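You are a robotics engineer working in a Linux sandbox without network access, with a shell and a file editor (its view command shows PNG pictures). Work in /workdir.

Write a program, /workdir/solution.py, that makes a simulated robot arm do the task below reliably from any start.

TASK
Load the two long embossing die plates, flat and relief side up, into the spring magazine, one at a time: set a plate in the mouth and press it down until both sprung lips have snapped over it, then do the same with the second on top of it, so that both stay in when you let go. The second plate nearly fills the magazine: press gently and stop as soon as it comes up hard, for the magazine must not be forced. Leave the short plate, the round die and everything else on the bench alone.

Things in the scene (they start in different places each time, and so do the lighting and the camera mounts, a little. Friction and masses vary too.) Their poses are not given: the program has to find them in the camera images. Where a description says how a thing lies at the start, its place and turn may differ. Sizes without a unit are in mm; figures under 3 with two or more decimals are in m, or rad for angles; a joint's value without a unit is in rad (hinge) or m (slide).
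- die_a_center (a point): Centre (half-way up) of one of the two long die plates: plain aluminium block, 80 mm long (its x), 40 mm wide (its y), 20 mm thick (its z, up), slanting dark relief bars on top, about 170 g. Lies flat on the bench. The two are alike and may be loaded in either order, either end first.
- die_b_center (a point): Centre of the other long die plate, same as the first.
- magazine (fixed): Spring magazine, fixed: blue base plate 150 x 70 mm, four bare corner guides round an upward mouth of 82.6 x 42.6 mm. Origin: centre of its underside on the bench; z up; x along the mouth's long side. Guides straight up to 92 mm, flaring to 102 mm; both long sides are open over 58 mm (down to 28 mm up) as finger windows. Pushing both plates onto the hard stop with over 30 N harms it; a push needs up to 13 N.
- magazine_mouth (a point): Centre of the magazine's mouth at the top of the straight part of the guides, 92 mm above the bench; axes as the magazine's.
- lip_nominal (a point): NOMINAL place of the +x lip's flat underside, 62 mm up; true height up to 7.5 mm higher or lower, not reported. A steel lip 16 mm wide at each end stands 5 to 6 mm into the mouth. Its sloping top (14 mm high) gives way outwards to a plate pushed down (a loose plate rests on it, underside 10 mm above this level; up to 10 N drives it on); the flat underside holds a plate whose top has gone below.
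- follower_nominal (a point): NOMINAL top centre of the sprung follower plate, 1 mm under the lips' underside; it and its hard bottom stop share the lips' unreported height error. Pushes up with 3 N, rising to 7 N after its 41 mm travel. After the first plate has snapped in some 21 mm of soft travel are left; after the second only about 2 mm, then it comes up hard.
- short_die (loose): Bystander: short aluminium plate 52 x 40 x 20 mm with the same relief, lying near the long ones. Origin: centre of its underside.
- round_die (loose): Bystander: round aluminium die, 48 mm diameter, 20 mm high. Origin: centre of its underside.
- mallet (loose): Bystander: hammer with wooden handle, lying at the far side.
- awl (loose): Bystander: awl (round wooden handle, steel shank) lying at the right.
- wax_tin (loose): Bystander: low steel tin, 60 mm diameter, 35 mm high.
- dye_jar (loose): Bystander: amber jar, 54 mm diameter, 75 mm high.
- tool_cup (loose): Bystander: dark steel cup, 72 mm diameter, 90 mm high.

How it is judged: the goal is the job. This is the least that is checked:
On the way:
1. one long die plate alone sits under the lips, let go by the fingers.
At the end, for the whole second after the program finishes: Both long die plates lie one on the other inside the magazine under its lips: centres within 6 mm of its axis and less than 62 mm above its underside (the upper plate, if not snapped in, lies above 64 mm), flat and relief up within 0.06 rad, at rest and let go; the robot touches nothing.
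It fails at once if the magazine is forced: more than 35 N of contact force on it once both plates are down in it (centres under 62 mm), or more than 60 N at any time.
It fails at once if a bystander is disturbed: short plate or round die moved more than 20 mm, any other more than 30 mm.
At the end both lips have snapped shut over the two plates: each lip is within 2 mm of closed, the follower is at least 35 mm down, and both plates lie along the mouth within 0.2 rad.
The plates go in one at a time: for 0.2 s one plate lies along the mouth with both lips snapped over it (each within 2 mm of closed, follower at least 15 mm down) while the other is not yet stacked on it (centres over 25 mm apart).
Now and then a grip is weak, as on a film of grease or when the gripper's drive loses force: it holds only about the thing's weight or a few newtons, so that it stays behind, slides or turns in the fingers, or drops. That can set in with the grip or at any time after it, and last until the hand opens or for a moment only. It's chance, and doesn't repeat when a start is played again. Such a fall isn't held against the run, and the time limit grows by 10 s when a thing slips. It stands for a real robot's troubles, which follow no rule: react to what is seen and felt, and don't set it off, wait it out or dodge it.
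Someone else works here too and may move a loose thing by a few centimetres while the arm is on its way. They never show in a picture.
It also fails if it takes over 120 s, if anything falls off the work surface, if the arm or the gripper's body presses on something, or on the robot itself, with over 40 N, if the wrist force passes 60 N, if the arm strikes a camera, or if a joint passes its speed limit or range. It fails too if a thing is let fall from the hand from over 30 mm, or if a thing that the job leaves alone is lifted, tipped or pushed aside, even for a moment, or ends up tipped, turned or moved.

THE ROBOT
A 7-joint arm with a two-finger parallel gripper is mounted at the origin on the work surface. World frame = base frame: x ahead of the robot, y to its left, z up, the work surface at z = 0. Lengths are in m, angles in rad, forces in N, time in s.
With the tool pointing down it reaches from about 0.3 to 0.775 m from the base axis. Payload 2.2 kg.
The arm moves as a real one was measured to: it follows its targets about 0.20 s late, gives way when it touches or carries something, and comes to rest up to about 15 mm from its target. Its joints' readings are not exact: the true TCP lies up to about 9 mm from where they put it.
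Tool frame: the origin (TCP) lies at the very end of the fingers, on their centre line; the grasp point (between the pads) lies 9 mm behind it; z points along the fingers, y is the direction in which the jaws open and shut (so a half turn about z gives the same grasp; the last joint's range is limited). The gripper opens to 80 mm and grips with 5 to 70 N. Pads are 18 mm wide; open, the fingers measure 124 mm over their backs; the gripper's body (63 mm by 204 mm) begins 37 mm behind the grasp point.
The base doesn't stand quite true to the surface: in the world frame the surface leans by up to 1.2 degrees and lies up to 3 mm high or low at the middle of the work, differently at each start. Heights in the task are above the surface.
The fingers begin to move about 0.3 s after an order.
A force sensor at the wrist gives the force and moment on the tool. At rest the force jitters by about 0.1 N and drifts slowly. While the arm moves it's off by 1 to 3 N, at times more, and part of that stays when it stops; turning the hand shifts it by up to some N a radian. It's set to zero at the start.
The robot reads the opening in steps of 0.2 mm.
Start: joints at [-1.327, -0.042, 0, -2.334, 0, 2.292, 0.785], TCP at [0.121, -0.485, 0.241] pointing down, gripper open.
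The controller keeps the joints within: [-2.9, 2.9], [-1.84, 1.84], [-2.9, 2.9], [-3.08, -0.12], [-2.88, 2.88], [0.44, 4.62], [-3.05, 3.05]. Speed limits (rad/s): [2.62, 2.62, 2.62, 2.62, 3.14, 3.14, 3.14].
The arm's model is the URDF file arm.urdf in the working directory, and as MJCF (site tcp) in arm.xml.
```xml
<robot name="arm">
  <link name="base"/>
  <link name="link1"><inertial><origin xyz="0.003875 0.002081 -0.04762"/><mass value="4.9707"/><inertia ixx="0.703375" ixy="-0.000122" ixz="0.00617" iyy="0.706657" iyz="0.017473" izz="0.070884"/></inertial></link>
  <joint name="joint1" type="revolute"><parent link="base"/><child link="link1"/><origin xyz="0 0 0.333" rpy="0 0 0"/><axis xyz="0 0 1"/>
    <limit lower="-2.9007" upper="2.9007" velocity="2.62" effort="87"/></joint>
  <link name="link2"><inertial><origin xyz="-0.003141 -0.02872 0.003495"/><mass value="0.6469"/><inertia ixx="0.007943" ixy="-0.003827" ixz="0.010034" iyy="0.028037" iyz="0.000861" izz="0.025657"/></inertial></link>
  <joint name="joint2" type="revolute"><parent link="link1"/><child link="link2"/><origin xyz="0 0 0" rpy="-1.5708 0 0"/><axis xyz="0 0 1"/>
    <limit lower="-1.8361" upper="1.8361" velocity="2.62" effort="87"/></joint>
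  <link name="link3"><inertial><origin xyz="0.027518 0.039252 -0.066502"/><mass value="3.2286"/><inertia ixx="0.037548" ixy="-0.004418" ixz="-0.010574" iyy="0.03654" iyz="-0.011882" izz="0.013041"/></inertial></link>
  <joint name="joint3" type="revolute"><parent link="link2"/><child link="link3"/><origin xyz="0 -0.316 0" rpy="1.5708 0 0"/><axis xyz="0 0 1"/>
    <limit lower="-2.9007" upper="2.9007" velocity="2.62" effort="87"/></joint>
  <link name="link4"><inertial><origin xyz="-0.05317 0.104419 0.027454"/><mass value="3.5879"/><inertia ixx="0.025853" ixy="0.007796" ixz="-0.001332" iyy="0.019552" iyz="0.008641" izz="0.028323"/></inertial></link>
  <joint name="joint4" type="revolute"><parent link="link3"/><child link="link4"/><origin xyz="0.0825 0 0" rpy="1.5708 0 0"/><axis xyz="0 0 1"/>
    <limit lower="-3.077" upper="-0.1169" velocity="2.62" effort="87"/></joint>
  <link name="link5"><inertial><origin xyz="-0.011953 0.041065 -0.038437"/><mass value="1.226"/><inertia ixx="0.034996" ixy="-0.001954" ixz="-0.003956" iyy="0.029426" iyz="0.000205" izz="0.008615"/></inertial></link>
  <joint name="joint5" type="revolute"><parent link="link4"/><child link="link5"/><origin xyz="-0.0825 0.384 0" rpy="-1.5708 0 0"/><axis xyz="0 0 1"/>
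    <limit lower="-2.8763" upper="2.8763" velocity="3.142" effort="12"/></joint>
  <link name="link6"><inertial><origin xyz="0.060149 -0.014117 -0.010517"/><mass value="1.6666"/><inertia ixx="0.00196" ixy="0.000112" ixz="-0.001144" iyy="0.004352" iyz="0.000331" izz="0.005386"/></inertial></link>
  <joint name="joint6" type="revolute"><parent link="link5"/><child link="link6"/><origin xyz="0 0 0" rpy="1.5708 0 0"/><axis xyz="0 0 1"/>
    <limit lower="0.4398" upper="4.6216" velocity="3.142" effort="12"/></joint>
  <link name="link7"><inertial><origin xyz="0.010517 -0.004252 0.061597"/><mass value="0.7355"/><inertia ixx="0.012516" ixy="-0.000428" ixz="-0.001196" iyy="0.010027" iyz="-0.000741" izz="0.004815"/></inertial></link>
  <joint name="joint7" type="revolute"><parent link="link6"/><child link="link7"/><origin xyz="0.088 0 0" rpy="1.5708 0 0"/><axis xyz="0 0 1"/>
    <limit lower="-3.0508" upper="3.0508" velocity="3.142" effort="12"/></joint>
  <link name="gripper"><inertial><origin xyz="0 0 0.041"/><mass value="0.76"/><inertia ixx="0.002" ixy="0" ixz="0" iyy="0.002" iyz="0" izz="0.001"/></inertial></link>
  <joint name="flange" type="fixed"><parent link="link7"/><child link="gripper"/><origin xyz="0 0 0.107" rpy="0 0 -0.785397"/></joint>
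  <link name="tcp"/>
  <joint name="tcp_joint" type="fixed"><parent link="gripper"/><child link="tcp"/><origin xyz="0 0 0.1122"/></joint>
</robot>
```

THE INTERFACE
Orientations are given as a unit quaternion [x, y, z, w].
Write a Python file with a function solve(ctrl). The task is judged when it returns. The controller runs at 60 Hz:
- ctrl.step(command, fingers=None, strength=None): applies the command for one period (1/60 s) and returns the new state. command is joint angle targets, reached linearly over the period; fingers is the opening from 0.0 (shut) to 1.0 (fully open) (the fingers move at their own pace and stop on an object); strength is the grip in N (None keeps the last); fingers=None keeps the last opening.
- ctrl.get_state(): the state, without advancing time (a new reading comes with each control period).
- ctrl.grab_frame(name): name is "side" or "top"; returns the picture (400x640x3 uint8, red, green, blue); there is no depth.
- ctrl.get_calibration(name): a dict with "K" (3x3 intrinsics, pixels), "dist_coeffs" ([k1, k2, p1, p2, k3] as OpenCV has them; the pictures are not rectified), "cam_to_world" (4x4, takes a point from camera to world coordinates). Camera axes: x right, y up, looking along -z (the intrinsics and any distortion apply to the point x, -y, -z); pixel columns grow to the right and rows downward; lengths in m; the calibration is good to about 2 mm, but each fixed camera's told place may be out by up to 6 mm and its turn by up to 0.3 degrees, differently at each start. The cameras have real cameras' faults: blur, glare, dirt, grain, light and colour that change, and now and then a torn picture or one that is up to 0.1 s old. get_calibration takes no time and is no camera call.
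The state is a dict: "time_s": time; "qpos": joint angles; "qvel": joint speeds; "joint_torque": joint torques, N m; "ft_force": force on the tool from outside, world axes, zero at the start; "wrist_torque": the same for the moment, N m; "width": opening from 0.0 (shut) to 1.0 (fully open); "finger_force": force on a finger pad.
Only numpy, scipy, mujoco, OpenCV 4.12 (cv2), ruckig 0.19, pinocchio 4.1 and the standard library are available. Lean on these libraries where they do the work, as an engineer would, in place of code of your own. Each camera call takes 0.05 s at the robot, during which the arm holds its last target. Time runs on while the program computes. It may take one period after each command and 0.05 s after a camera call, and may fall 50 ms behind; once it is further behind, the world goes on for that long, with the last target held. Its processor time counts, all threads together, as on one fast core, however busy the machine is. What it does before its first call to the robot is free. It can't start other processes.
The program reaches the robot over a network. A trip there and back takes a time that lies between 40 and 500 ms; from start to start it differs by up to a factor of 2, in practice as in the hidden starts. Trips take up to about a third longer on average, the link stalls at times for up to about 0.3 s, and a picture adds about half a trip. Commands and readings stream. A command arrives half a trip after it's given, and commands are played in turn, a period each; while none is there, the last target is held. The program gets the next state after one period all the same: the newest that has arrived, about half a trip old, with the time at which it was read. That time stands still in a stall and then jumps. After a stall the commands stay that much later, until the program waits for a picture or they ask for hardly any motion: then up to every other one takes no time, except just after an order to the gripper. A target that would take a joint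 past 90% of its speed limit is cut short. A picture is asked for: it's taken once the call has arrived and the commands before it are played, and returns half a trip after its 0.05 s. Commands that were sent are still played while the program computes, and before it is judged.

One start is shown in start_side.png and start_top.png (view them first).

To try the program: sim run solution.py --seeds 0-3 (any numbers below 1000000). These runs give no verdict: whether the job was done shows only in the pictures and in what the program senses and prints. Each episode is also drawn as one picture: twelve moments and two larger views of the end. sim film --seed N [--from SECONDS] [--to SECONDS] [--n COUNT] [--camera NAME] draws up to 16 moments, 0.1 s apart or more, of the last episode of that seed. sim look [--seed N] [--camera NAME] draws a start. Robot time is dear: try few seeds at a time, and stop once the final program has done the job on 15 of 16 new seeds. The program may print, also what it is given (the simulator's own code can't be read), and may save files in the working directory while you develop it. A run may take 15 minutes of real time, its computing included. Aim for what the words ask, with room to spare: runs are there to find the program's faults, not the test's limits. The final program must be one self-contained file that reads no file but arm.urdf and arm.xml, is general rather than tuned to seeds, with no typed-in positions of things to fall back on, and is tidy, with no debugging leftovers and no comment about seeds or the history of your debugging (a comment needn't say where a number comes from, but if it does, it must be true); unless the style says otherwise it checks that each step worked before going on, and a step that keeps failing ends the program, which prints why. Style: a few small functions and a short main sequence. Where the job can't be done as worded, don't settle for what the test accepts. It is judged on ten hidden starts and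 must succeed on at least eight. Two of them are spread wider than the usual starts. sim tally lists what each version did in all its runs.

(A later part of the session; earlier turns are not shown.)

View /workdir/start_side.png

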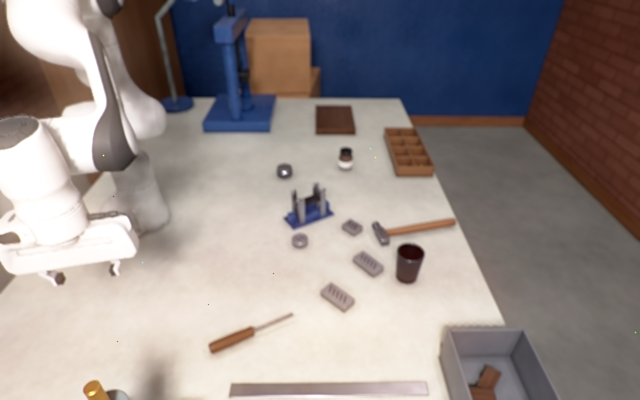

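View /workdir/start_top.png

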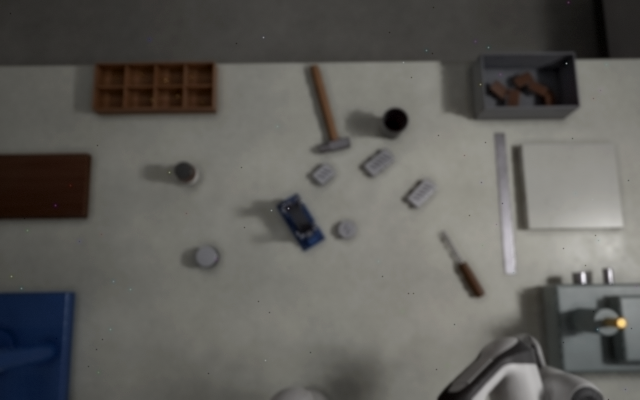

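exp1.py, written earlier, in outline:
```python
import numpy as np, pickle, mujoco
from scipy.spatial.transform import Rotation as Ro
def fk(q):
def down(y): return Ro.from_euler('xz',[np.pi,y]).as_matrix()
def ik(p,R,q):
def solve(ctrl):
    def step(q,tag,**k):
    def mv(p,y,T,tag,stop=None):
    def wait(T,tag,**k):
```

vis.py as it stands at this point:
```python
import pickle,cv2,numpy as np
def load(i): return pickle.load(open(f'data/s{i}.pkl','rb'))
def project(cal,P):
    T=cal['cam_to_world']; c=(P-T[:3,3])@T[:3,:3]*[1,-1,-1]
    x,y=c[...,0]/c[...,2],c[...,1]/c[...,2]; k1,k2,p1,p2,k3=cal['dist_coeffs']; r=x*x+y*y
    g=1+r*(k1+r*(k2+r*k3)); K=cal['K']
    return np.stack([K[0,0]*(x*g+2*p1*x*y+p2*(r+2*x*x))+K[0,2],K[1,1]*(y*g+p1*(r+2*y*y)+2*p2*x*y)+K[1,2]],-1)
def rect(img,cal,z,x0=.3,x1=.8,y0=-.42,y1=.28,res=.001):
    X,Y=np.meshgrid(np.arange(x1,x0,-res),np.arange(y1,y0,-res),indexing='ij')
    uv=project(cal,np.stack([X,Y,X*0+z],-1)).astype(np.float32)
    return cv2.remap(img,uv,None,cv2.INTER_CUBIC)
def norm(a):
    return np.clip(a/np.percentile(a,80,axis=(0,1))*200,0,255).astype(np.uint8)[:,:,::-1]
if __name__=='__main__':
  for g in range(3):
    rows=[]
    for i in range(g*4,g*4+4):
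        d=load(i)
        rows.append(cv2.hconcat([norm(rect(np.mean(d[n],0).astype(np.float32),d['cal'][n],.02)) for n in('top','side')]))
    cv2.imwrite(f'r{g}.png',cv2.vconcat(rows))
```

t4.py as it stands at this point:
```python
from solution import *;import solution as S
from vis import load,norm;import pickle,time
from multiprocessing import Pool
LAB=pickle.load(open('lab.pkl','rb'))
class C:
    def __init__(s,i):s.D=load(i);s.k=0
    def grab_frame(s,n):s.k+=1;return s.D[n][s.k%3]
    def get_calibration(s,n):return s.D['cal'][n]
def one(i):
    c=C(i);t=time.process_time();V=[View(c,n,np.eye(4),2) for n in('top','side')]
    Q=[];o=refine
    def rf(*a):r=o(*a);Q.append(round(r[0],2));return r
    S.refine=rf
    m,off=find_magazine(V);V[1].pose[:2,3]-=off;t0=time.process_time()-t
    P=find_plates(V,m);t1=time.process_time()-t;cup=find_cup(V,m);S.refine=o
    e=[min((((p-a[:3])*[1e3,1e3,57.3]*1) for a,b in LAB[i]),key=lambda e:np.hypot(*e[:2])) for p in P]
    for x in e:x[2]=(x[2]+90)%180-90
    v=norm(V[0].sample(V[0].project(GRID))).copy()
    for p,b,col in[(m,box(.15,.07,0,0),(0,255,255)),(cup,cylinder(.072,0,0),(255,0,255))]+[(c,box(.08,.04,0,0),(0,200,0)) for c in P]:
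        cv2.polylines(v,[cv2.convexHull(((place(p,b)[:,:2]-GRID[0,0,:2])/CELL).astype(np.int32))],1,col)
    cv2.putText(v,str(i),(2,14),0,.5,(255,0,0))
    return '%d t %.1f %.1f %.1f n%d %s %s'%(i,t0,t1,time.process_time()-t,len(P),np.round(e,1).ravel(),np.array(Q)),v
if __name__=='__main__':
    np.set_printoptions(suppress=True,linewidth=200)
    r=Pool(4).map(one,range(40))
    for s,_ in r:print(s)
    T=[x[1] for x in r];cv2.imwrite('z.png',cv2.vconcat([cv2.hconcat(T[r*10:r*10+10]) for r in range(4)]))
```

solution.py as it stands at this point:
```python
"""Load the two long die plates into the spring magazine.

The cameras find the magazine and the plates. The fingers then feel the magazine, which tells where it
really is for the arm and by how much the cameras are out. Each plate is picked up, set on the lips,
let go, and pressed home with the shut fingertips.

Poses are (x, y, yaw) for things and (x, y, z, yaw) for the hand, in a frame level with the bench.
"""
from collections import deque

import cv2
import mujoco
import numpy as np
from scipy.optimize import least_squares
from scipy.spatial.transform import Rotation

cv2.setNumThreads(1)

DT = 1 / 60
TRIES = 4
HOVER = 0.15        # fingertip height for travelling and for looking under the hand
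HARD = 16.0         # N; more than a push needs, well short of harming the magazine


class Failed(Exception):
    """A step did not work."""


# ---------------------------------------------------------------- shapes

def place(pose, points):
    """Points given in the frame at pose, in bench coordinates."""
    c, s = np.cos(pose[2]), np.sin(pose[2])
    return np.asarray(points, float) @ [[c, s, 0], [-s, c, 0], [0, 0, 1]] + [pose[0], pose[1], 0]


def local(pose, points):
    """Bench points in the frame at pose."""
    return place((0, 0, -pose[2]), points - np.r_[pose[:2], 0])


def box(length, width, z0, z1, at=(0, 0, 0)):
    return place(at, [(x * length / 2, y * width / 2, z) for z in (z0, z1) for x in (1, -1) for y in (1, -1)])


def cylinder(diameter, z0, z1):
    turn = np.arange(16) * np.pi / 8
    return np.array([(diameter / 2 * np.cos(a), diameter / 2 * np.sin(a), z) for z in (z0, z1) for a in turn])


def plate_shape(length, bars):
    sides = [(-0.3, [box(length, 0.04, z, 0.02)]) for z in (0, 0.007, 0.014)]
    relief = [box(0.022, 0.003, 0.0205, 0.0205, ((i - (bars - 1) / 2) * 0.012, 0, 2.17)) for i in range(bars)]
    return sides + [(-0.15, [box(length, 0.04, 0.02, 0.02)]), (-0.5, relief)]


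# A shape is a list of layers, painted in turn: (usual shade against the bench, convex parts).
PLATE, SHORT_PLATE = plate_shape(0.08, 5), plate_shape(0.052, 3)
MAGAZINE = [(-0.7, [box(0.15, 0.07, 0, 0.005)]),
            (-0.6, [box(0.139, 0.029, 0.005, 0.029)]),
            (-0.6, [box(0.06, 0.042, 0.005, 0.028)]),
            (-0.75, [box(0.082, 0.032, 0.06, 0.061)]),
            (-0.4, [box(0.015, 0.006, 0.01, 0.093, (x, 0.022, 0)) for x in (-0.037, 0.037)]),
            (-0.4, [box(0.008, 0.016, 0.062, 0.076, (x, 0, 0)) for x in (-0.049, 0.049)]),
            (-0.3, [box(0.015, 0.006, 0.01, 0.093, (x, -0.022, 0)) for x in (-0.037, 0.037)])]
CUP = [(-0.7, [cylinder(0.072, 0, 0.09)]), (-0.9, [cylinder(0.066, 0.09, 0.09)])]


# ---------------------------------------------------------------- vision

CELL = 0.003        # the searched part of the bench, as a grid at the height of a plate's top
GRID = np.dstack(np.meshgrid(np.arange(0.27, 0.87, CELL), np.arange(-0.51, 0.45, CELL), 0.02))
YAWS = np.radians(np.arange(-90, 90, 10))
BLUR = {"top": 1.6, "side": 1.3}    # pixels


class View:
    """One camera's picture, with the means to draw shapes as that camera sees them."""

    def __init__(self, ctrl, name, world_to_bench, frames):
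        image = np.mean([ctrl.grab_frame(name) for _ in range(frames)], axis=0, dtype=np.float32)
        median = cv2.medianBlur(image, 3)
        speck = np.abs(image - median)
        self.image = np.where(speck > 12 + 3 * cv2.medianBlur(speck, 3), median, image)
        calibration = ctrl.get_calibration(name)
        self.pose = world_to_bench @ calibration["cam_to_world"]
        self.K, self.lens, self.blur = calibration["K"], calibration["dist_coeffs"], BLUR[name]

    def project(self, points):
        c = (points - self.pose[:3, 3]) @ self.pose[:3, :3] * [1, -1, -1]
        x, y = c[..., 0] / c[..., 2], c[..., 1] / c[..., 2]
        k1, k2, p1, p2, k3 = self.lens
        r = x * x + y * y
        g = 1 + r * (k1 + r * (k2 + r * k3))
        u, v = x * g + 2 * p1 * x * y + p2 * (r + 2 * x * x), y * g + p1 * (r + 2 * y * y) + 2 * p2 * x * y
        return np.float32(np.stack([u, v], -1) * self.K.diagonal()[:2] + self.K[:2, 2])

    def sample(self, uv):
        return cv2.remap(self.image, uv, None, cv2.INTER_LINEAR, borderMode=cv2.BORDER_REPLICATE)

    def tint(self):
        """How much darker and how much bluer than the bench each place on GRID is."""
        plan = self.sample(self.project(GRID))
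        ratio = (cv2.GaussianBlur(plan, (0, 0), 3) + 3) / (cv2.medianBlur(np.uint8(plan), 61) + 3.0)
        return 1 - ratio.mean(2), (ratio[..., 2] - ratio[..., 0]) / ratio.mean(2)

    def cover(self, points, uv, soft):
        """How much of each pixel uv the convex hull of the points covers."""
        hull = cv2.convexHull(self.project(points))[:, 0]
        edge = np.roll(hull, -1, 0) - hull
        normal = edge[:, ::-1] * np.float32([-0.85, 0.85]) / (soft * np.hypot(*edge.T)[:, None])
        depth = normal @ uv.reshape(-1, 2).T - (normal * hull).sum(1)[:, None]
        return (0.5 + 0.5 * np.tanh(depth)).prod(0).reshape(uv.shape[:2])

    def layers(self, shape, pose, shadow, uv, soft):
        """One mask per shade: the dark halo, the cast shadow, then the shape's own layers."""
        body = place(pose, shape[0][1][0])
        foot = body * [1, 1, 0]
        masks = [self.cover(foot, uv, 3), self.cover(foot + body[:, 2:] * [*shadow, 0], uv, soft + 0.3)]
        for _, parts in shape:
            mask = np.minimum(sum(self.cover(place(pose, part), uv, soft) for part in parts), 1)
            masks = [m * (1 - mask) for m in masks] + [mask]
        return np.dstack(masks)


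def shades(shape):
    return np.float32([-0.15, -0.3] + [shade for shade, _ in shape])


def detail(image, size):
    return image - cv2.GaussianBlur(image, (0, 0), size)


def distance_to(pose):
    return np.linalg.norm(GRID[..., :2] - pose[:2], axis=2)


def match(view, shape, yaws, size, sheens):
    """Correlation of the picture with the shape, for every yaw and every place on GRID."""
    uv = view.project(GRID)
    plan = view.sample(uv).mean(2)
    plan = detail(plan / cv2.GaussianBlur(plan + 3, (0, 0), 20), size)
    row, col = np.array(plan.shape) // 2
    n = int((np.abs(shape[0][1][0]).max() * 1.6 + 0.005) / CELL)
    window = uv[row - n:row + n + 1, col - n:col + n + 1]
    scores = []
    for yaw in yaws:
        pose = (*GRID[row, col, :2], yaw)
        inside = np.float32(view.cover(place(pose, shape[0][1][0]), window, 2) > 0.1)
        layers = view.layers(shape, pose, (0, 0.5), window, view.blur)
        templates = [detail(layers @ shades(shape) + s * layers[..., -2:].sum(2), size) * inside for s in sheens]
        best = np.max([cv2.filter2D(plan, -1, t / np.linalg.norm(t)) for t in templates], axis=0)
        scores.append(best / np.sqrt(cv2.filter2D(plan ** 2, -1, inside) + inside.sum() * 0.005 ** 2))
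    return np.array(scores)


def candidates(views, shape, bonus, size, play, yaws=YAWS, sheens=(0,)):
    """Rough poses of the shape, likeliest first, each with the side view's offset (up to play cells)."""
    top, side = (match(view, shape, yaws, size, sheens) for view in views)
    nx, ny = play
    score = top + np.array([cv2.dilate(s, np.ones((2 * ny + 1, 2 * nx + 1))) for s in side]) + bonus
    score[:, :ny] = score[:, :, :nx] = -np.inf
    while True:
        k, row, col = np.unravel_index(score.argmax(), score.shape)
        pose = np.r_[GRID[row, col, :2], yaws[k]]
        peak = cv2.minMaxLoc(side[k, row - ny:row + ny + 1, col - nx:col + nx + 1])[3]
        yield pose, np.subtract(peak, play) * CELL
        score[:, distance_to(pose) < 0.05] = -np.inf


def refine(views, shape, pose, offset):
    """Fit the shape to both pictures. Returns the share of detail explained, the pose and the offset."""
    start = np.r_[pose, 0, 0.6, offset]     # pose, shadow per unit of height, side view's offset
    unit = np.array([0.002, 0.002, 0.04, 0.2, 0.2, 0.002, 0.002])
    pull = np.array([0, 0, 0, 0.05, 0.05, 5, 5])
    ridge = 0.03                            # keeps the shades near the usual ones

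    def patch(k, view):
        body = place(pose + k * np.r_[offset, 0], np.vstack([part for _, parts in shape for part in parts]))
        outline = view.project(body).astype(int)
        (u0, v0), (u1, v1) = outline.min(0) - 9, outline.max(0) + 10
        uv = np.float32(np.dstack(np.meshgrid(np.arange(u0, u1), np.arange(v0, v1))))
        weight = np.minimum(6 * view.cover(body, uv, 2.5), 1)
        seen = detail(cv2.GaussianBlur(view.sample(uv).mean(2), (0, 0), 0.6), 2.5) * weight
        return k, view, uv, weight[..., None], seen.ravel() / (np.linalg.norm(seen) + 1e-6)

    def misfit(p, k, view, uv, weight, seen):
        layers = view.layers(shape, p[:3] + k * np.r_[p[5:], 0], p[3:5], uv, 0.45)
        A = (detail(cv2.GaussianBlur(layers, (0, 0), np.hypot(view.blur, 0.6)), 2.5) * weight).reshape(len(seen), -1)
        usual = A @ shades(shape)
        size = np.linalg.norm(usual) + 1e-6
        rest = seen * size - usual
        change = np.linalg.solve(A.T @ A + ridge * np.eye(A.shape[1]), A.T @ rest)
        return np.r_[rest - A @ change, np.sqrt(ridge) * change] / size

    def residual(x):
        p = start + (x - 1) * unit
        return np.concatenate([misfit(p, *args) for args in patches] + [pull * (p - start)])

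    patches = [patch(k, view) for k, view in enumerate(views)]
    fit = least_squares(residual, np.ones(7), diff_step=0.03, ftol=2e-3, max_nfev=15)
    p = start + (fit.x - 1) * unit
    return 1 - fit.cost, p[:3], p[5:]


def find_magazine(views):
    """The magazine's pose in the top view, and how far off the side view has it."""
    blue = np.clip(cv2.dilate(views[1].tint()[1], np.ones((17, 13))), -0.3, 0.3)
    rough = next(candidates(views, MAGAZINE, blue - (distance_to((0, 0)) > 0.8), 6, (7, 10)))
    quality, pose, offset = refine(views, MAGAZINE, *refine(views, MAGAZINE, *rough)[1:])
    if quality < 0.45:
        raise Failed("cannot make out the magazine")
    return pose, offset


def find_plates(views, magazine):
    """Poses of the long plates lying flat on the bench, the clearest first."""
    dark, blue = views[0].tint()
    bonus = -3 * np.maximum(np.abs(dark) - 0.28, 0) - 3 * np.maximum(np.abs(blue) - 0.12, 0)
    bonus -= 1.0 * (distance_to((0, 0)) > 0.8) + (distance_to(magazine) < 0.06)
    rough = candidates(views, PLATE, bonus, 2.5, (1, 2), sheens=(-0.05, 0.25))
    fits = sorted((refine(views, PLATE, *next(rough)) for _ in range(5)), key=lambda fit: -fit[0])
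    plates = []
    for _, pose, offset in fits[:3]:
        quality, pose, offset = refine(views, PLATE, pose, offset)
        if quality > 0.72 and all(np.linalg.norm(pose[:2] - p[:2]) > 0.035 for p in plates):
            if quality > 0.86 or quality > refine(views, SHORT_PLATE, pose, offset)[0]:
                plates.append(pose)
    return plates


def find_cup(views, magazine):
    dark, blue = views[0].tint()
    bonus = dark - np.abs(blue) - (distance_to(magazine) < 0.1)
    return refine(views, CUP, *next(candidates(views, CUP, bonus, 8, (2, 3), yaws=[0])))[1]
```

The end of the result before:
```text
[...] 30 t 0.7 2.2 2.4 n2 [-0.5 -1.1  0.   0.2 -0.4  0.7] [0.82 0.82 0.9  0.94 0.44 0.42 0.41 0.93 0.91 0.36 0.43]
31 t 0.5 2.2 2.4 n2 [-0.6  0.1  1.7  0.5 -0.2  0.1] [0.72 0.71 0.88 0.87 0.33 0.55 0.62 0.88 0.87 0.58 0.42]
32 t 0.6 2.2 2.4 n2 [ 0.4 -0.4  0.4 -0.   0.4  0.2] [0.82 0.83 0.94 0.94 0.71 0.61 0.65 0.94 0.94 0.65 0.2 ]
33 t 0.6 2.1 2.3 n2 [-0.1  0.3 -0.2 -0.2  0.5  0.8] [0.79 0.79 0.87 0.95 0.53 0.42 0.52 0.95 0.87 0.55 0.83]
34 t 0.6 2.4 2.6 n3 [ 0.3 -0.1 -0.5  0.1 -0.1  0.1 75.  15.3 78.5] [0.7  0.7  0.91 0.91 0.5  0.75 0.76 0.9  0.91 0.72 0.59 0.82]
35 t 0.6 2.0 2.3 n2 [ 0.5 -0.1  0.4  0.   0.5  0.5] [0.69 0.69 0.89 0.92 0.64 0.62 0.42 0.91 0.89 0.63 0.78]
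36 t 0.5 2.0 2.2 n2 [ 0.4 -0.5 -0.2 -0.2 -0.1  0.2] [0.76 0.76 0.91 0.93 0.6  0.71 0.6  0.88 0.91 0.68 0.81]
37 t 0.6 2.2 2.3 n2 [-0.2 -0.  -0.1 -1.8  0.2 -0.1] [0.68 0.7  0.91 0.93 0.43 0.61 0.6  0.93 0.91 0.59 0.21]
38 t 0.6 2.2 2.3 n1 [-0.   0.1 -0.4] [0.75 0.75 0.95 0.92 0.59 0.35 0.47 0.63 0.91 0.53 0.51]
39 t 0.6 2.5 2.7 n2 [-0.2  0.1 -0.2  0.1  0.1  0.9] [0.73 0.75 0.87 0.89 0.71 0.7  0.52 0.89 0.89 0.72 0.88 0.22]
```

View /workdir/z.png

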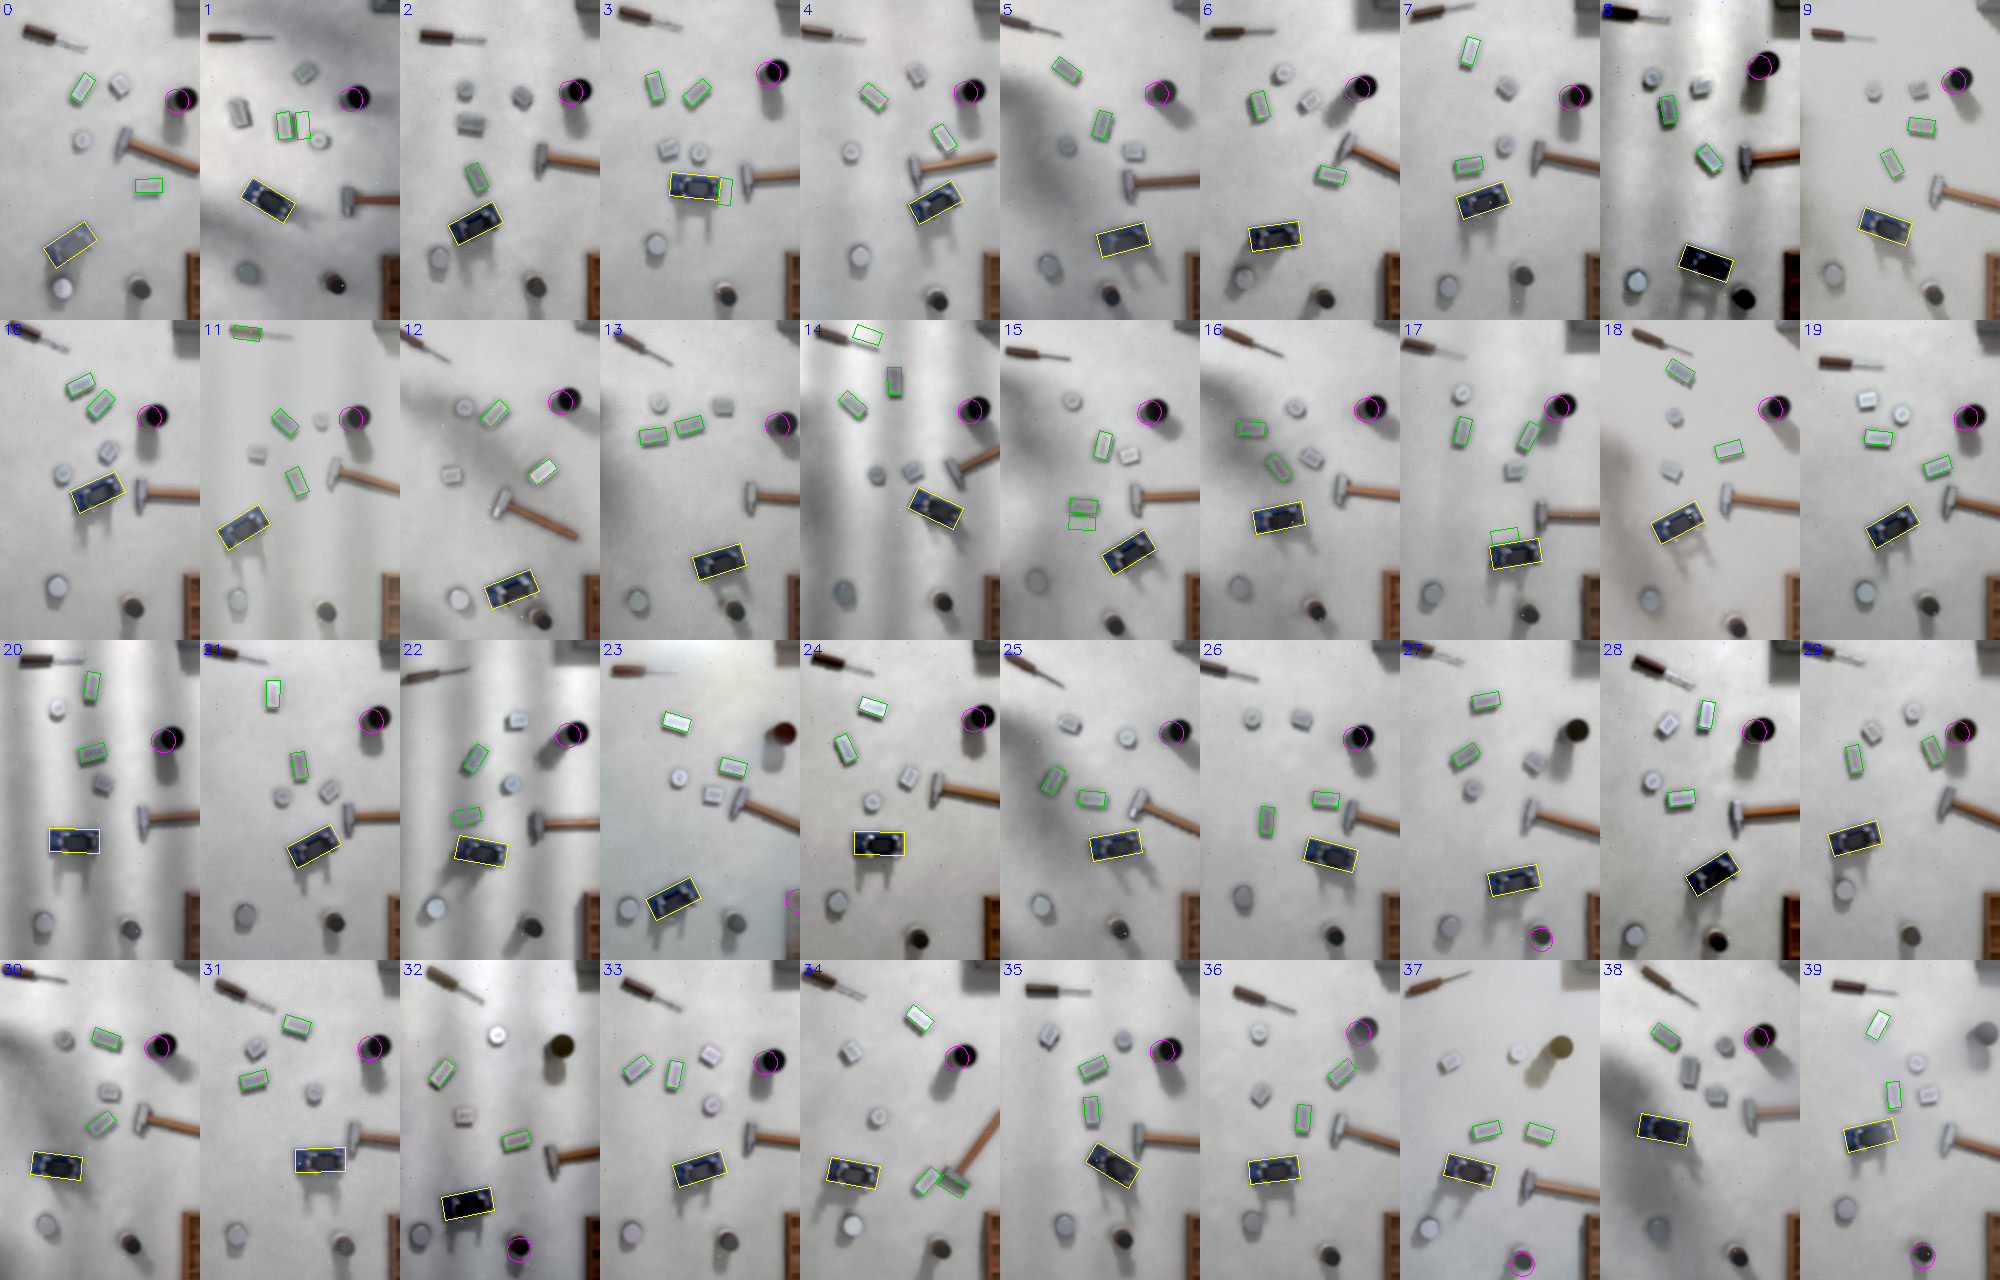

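```bash
cd /workdir; cat > tilt.py <<'E'
from exp1 import *; from vis import *
def grav(q,g):
    m.opt.gravity[:]=g; d.qpos[:]=q;d.qvel[:]=0;mujoco.mj_forward(m,d);return d.qfrc_bias.copy()
T12=[[-.078,-26.514,-.106,20.793,.471,2.275,0],[.444,-26.684,.432,20.712,.466,2.261,0],[-.202,-26.474,-.239,20.81,.475,2.278,0],[-.572,-26.732,-.624,20.675,.475,2.261,0],[.338,-26.773,.315,20.67,.46,2.26,0],[-.12,-26.386,-.152,20.847,.472,2.284,0],[.355,-26.599,.333,20.749,.459,2.269,0],[-.365,-26.457,-.422,20.824,.475,2.274,0],[.208,-26.761,.172,20.671,.466,2.255,0],[.406,-26.842,.397,20.636,.456,2.244,0],[.306,-26.511,.282,20.784,.47,2.276,0],[-.146,-26.938,-.202,20.59,.458,2.234,0]]
q=load(12)['s']['qpos'];A=np.c_[np.array([grav(q,e) for e in np.eye(3)[:2]]).T,fk(q)[2][3:5].T];W={};G=[]
for i in range(40):
    tau=T12[i] if i<12 else load(i)['s']['joint_torque']
    g=np.linalg.lstsq(A,tau-grav(q,[0,0,-9.81]),rcond=None)[0];G.append(g[:2])
    R=Ro.align_vectors([[0,0,-1]],[[g[0],g[1],-9.81]])[0].as_matrix();T=np.eye(4);T[:3,:3]=R;c=np.array([.55,0,0]);T[:3,3]=c-R@c;W[i]=T
pickle.dump(W,open('tilt.pkl','wb'));print(np.mean(G,0),cv2.minEnclosingCircle(np.float32(G)))
E
python3 tilt.py
cat > t5.py <<'E'
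from t4 import *
W=pickle.load(open('tilt.pkl','rb'))
def prep(i):
    c=C(i);V=[View(c,n,W[i],2) for n in('top','side')];m,off=find_magazine(V);V[1].pose[:2,3]-=off
    return V,m
def lab(i):
    D=load(i);T=W[i]@D['cal']['top']['cam_to_world'];out=[]
    for a,b in LAB[i]:
        p=(W[i]@[a[0],a[1],.02,1])[:3];c=T[:3,3];p=c+(p-c)*(.02-c[2])/(p[2]-c[2]);out.append(np.r_[p[:2],a[2]])
    return out
def ev(a):
    i,o=a;V,m=PRE[i];dark,blue=V[0].tint()
    bonus=-3*np.maximum(abs(dark)-o['dk'],0)-3*np.maximum(abs(blue)-.12,0)-(distance_to((0,0))>.8)-(distance_to(m)<.06)
    if o['ds']:
        d2=abs(detail(V[1].sample(V[1].project(GRID)).mean(2),4));d2=cv2.GaussianBlur(d2,(0,0),4);
    top=match(V[0],PLATE,YAWS,o['st'],o['sh']);side=match(V[1],PLATE,YAWS,o['ss'],o['sh2'])
    s=(top+o['w']*np.array([cv2.dilate(x,np.ones((2*o['ny']+1,3))) for x in side])+bonus).max(0)
    L=lab(i);good=[s[distance_to(p)<.008].max() for p in L];bad=s[(distance_to(L[0])>.05)&(distance_to(L[1])>.05)].max()
    return np.array(good)-bad
if __name__=='__main__':
    np.set_printoptions(suppress=True,linewidth=200)
    PRE=Pool(4).map(prep,range(40));pickle.dump(PRE,open('pre.pkl','wb'));pool=Pool(4)
    o=dict(dk=.28,ds=0,st=2.5,ss=2.5,sh=(-.05,.25),sh2=(-.05,.25),w=1,ny=2)
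    def E(o):
        r=np.ravel(pool.map(ev,[(i,o) for i in range(40)]));return np.mean(np.minimum(r,.1)),np.sort(r)[:6].round(2)
    best=E(o);print(best)
    for k,vs in dict(st=[1.2,1.8,4,7],ss=[1.5,4,7],sh=[(-.15,.05,.3),(0,.15),(.1,),(-.1,.15)],sh2=[(-.15,.2),(-.15,),(0,)],w=[.6,1.5],ny=[1,3],dk=[.22,.35]).items():
        for v in vs:
            r=E({**o,k:v});print(k,v,r,flush=True)
            if r[0]>best[0]:best=r;o[k]=v
    print(o)
E
OMP_NUM_THREADS=1 python3 t5.py
```

```text
[ 0.02214231 -0.03295909] ((0.022293537855148315, -0.04833395034074783), 0.20540228486061096)
(np.float64(0.08484515098372089), array([-0.12, -0.06, -0.02, -0.02, -0.01,  0.  ]))
st 1.2 (np.float64(0.07671586403360653), array([-0.21, -0.15, -0.07, -0.07, -0.05, -0.02]))
st 1.8 (np.float64(0.08265631346842144), array([-0.14, -0.12, -0.05, -0.05, -0.01, -0.  ]))
st 4 (np.float64(0.07628996780214811), array([-0.14, -0.08, -0.06, -0.06, -0.05, -0.04]))
st 7 (np.float64(0.04015763859494158), array([-0.36, -0.33, -0.26, -0.2 , -0.19, -0.16]))
ss 1.5 (np.float64(0.07696588585952849), array([-0.13, -0.13, -0.1 , -0.07, -0.07, -0.02]))
ss 4 (np.float64(0.09196857567500924), array([-0.05, -0.04, -0.02,  0.03,  0.04,  0.06]))
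ss 7 (np.float64(0.08966939465562125), array([-0.12, -0.05,  0.  ,  0.01,  0.01,  0.01]))
sh (-0.15, 0.05, 0.3) (np.float64(0.08853020855166392), array([-0.06, -0.05, -0.04, -0.  ,  0.01,  0.02]))
sh (0, 0.15) (np.float64(0.091590265370072), array([-0.05, -0.03, -0.02, -0.01,  0.03,  0.05]))
sh (0.1,) (np.float64(0.08799432075426157), array([-0.11, -0.08, -0.06, -0.01, -0.  ,  0.  ]))
sh (-0.1, 0.15) (np.float64(0.09164327438545083), array([-0.06, -0.04, -0.02,  0.05,  0.05,  0.06]))
sh2 (-0.15, 0.2) (np.float64(0.0972329009272437), array([0.01, 0.05, 0.07, 0.08, 0.09, 0.09]))
sh2 (-0.15,) (np.float64(0.09383986167090938), array([-0.14,  0.01,  0.05,  0.07,  0.07,  0.08]))
sh2 (0,) (np.float64(0.08698956768584108), array([-0.12, -0.09, -0.09, -0.03, -0.  ,  0.02]))
w 0.6 (np.float64(0.09518028847354458), array([-0.03,  0.  ,  0.02,  0.05,  0.08,  0.1 ]))
w 1.5 (np.float64(0.088504637115974), array([-0.05, -0.05, -0.04, -0.04, -0.03,  0.01]))
ny 1 (np.float64(0.09695623844636946), array([0.01, 0.04, 0.06, 0.06, 0.08, 0.1 ]))
ny 3 (np.float64(0.0963150370814185), array([0.01, 0.05, 0.05, 0.06, 0.07, 0.07]))
dk 0.22 (np.float64(0.08585746910322237), array([-0.17, -0.13, -0.09, -0.04, -0.  ,  0.02]))
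dk 0.35 (np.float64(0.09695759266614914), array([0.  , 0.04, 0.06, 0.07, 0.08, 0.12]))
{'dk': 0.28, 'ds': 0, 'st': 2.5, 'ss': 4, 'sh': (-0.05, 0.25), 'sh2': (-0.15, 0.2), 'w': 1, 'ny': 2}
```

```bash
cd /workdir; python3 - <<'E'
s=open('solution.py').read()
s=s.replace('''def candidates(views, shape, bonus, size, play,''','''def candidates(views, shape, bonus, sizes, play,''')
s=s.replace('''(match(view, shape, yaws, size, sheens) for view in views)''','''(match(view, shape, yaws, size, sheens) for view, size in zip(views, sizes))''')
s=s.replace("> 0.8), 6, (7, 10))","> 0.8), (6, 6), (7, 10))")
s=s.replace('''    """Fit the shape to both pictures. Returns the share of detail explained, the pose and the offset."""''','''    """Fit the shape to both pictures."""''')
s=s.replace("def misfit(p, k,","def misfit(shape, p, k,")
s=s.replace('''    def residual(x):
        p = start + (x - 1) * unit
        return np.concatenate([misfit(p, *args)''','''    def residual(x, shape=shape):
        p = start + (x - 1) * unit
        return np.concatenate([misfit(shape, p, *args)''')
s=s.replace("    return 1 - fit.cost, p[:3], p[5:]","    return Fit(p[:3], p[5:], 1 - fit.cost, np.sum(residual(fit.x, shape[:-1]) ** 2) / 2 - fit.cost)")
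s=s.replace("import deque","import deque, namedtuple")
s=s.replace('''# pixels

''','''# pixels

# quality: share of the pictures' detail that the shape explains; relief: the part its last layer explains.
Fit = namedtuple("Fit", "pose offset quality relief")

''')
a=s.index("    quality, pose, offset = refine(views, MAGAZINE")
s=s[:a]+'''    fit = refine(views, MAGAZINE, *refine(views, MAGAZINE, *rough)[:2])
    if fit.quality < 0.45:
        raise Failed("cannot make out the magazine")
    return fit.pose, fit.offset


def find_plates(views, magazine, count):
    """Poses of up to count long plates lying flat on the bench."""
    dark, blue = views[0].tint()
    bonus = -3 * np.maximum(np.abs(dark) - 0.3, 0) - 3 * np.maximum(np.abs(blue) - 0.12, 0)
    bonus -= 1.0 * (distance_to((0, 0)) > 0.8) + (distance_to(magazine) < 0.06)
    plates = []
    for rough in islice(candidates(views, PLATE, bonus, (2.5, 4), (1, 2), sheens=(-0.12, 0.22)), 6):
        fit = refine(views, PLATE, *refine(views, PLATE, *rough)[:2])
        new = all(np.linalg.norm(fit.pose[:2] - p[:2]) > 0.035 for p in plates)
        if new and fit.quality > 0.7 and fit.relief > 0.02:
            if fit.quality > refine(views, SHORT_PLATE, *fit[:2]).quality:
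                plates.append(fit.pose)
        if len(plates) == count:
            break
    return plates


def find_cup(views):
    dark = [np.clip(cv2.erode(view.tint()[0], np.ones((9, 9))), 0, 1) for view in views]
    return refine(views, CUP, *next(candidates(views, CUP, dark[1] - 0.5 * views[1].tint()[1] ** 2, (8, 8), (2, 3), yaws=[0]))).pose
'''
s=s.replace("namedtuple\n","namedtuple\nfrom itertools import islice\n",1)
open('solution.py','w').write(s)
E
cat > t6.py <<'E'
from t5 import *
PRE=pickle.load(open('pre.pkl','rb'))
def one(i):
    V,m=PRE[i];dark,blue=V[0].tint();L=lab(i)
    bonus = -3 * np.maximum(np.abs(dark) - 0.3, 0) - 3 * np.maximum(np.abs(blue) - 0.12, 0)- 1.0 * (distance_to((0, 0)) > 0.8) - (distance_to(m) < 0.06)
    out=[]
    for k,r in enumerate(islice(candidates(V, PLATE, bonus, (2.5, 4), (1, 2), sheens=(-0.12, 0.22)), 7)):
        f=refine(V,PLATE,*refine(V,PLATE,*r)[:2]);s=refine(V,SHORT_PLATE,*f[:2]);e=min((f.pose-p for p in L),key=lambda e:np.hypot(*e[:2]))
        out.append([i,k,np.hypot(*e[:2])*1e3,(e[2]*57.3+90)%180-90,f.quality,f.relief,s.quality,s.relief,*f.offset*1e3])
    cups=[]
    top=match(V[0],CUP,[0],8,(0,));side=match(V[1],CUP,[0],8,(0,))
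    for r in islice(candidates(V,CUP,-1.*(distance_to(m)<.09),(8,8),(2,3),yaws=[0]),4):
        f=refine(V,CUP,*r);cups.append('(%.2f %.2f q%.2f)'%(*f.pose[:2],f.quality))
    return out,cups
if __name__=='__main__':
    np.set_printoptions(suppress=True,linewidth=200,precision=3)
    r=Pool(4).map(one,range(40));R=np.concatenate([x[0] for x in r]);g=R[:,2]<15
    print(g.sum(),np.percentile(abs(R[g]),[0,5,50,90,100],axis=0),R[g][:,-2:].mean(0));print(R[g&((R[:,2]>2)|(R[:,4]<.8)|(R[:,5]<.04)|(R[:,1]>1))]);print(R[~g&(R[:,4]>.66)&(R[:,5]>.005)])
    for i,x in enumerate(r):print(i,*x[1])
E
OMP_NUM_THREADS=1 python3 t6.py
```

```text
80 [[ 0.     0.     0.087  0.001  0.637  0.029  0.354  0.002  0.048  0.092]
 [ 1.95   0.     0.12   0.05   0.781  0.039  0.49   0.013  0.263  0.893]
 [19.5    0.5    0.469  0.313  0.901  0.082  0.677  0.048  1.888  4.832]
 [35.1    1.     1.202  0.94   0.942  0.141  0.751  0.087  3.8    8.495]
 [39.     3.     3.023  1.972  0.956  0.172  0.848  0.13   6.115 12.947]] [ 1.834 -4.171]
[[  1.      0.      2.986  -0.221   0.76    0.046   0.526   0.015   0.325  -4.971]
 [  1.      1.      3.023  -1.526   0.637   0.03    0.396   0.02    0.646  -6.4  ]
 [  5.      1.      1.786   0.561   0.781   0.071   0.653   0.043   3.844 -12.947]
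 [ 11.      3.      0.441   0.93    0.876   0.029   0.715   0.015   2.306 -10.146]
 [ 14.      1.      1.05    1.39    0.751   0.05    0.494  -0.002   3.     -6.   ]
 [ 17.      1.      0.594   1.031   0.795   0.111   0.526   0.053   3.435  -1.935]
 [ 22.      1.      1.2     0.66    0.776   0.037   0.699   0.018   2.557  -7.28 ]
 [ 30.      1.      1.103  -0.034   0.935   0.038   0.72    0.013   3.417  -5.432]
 [ 38.      0.      0.859  -0.39    0.904   0.039   0.755   0.01    0.306  -9.763]]
[[  7.      5.    168.824  60.853   0.697   0.038   0.687   0.029  11.325  18.991]
 [  9.      3.    382.198  -3.251   0.767   0.026   0.676   0.007   2.628  12.76 ]
 [  9.      4.    422.773  -1.715   0.672   0.015   0.584   0.015   4.195  14.692]
 [ 11.      4.    290.867 -35.376   0.762   0.024   0.685   0.013  -7.39    6.024]
 [ 17.      4.    103.756  60.333   0.694   0.108   0.892   0.296 -23.459   1.342]
 [ 17.      5.    292.528  89.738   0.792   0.029   0.733   0.03    6.537  17.13 ]
 [ 18.      2.    159.916 -10.25    0.708   0.011   0.654   0.005  -2.574   7.031]
 [ 19.      5.    254.311   0.162   0.749   0.022   0.724   0.015  -9.533  11.76 ]
 [ 24.      2.    208.807  53.759   0.677   0.058   0.704   0.042   2.484  -3.841]
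 [ 27.      6.    272.437  33.062   0.743   0.043   0.699   0.035 -12.121  18.06 ]
 [ 32.      2.    151.249  51.075   0.689   0.11    0.862   0.165   0.568  -5.025]
 [ 33.      6.    603.191   0.78    0.691   0.016   0.589  -0.004 -16.552  64.632]
 [ 36.      5.    381.991  60.541   0.694   0.007   0.66   -0.002  -3.352  12.097]
 [ 38.      3.    209.645  -2.888   0.664   0.025   0.609  -0.     -6.384  14.532]
 [ 39.      3.    117.143  88.867   0.711   0.079   0.884   0.159  -0.953  -1.493]]
0 (0.80 -0.21 q0.82) (0.87 0.29 q0.22) (0.68 0.37 q0.12) (0.87 0.38 q0.18)
1 (0.72 -0.21 q0.81) (0.86 0.35 q0.13) (0.85 0.29 q0.23) (0.86 0.43 q0.15)
2 (0.87 0.28 q0.24) (0.87 0.38 q0.17) (0.87 0.43 q0.23) (0.78 -0.23 q0.81)
3 (0.86 0.29 q0.19) (0.78 -0.29 q0.46) (0.86 0.37 q0.14) (0.86 0.41 q0.14)
4 (0.86 0.29 q0.25) (0.86 0.38 q0.19) (0.77 -0.23 q0.83) (0.84 0.44 q0.20)
5 (0.74 -0.23 q0.71) (0.36 -0.15 q0.23) (0.36 -0.21 q0.08) (0.85 0.28 q0.16)
6 (0.74 -0.24 q0.84) (0.64 0.40 q0.22) (0.72 0.20 q0.13) (0.86 0.28 q0.19)
7 (0.86 0.38 q0.14) (0.86 0.29 q0.20) (0.78 -0.22 q0.83) (0.86 0.42 q0.18)
8 (0.86 0.28 q0.33) (0.75 -0.31 q0.46) (0.86 0.42 q0.20) (0.86 0.37 q0.27)
9 (0.86 0.38 q0.15) (0.87 0.43 q0.11) (0.87 0.29 q0.21) (0.73 -0.26 q0.45)
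10 (0.72 -0.22 q0.84) (0.86 -0.25 q0.07) (0.86 0.28 q0.22) (0.86 0.39 q0.19)
11 (0.72 -0.21 q0.47) (0.85 0.29 q0.26) (0.50 0.34 q0.20) (0.28 0.45 q0.42)
12 (0.77 -0.28 q0.33) (0.86 0.35 q0.08) (0.86 0.29 q0.17) (0.35 0.43 q0.33)
13 (0.87 0.29 q0.27) (0.87 0.43 q0.23) (0.87 0.38 q0.17) (0.80 -0.19 q0.76)
14 (0.86 0.39 q0.16) (0.86 0.30 q0.24) (0.78 -0.24 q0.44) (0.54 0.14 q0.25)
15 (0.72 -0.23 q0.45) (0.86 0.29 q0.28) (0.86 0.38 q0.15) (0.86 0.42 q0.11)
16 (0.77 -0.24 q0.71) (0.86 0.28 q0.20) (0.86 0.37 q0.13) (0.86 0.41 q0.14)
17 (0.74 -0.24 q0.83) (0.85 0.29 q0.23) (0.65 0.39 q0.15) (0.84 0.44 q0.29)
18 (0.86 0.29 q0.17) (0.32 -0.09 q0.20) (0.32 0.15 q0.12) (0.86 0.38 q0.11)
19 (0.86 0.29 q0.18) (0.77 -0.21 q0.83) (0.86 0.38 q0.15) (0.86 0.45 q0.18)
20 (0.76 -0.21 q0.84) (0.86 0.29 q0.21) (0.86 0.37 q0.20) (0.86 0.44 q0.24)
21 (0.86 0.29 q0.15) (0.85 0.39 q0.19) (0.86 0.45 q0.22) (0.78 -0.27 q0.45)
22 (0.77 -0.22 q0.82) (0.67 0.18 q0.17) (0.84 0.29 q0.17) (0.66 0.36 q0.14)
23 (0.87 0.27 q0.23) (0.85 0.44 q0.25) (0.87 0.34 q0.13) (0.79 -0.22 q0.82)
24 (0.79 -0.27 q0.60) (0.86 0.29 q0.25) (0.60 0.37 q0.33) (0.68 -0.40 q0.06)
25 (0.78 -0.23 q0.73) (0.27 0.45 q0.21) (0.85 0.29 q0.18) (0.32 -0.23 q0.16)
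26 (0.73 -0.21 q0.47) (0.86 -0.31 q0.07) (0.86 0.38 q0.16) (0.85 0.29 q0.21)
27 (0.87 0.28 q0.16) (0.87 0.37 q0.13) (0.78 -0.23 q0.83) (0.85 0.44 q0.19)
28 (0.73 -0.23 q0.78) (0.27 -0.49 q0.09) (0.70 0.33 q0.07) (0.86 0.29 q0.22)
29 (0.86 0.28 q0.22) (0.74 -0.23 q0.84) (0.86 0.38 q0.16) (0.71 0.42 q0.09)
30 (0.74 -0.24 q0.67) (0.27 0.38 q0.20) (0.85 0.28 q0.22) (0.28 0.45 q0.40)
31 (0.86 0.28 q0.14) (0.87 0.39 q0.17) (0.85 0.44 q0.25) (0.78 -0.24 q0.47)
32 (0.87 0.43 q0.30) (0.86 0.39 q0.20) (0.86 0.29 q0.28) (0.73 -0.24 q0.81)
33 (0.77 -0.20 q0.81) (0.73 0.18 q0.05) (0.87 0.28 q0.15) (0.66 0.35 q0.23)
34 (0.74 -0.22 q0.82) (0.29 -0.05 q0.17) (0.85 0.27 q0.15) (0.52 0.44 q0.45)
35 (0.86 0.38 q0.18) (0.76 -0.23 q0.68) (0.86 0.29 q0.21) (0.86 0.42 q0.22)
36 (0.86 0.28 q0.29) (0.86 0.38 q0.27) (0.87 0.44 q0.26) (0.74 -0.29 q0.82)
37 (0.73 -0.24 q0.84) (0.86 -0.33 q0.03) (0.71 0.28 q0.09) (0.64 0.41 q0.22)
38 (0.87 0.29 q0.19) (0.86 0.43 q0.10) (0.87 0.38 q0.12) (0.74 -0.27 q0.73)
39 (0.86 0.44 q0.16) (0.86 0.28 q0.21) (0.86 0.37 q0.17) (0.82 -0.29 q0.11)
```

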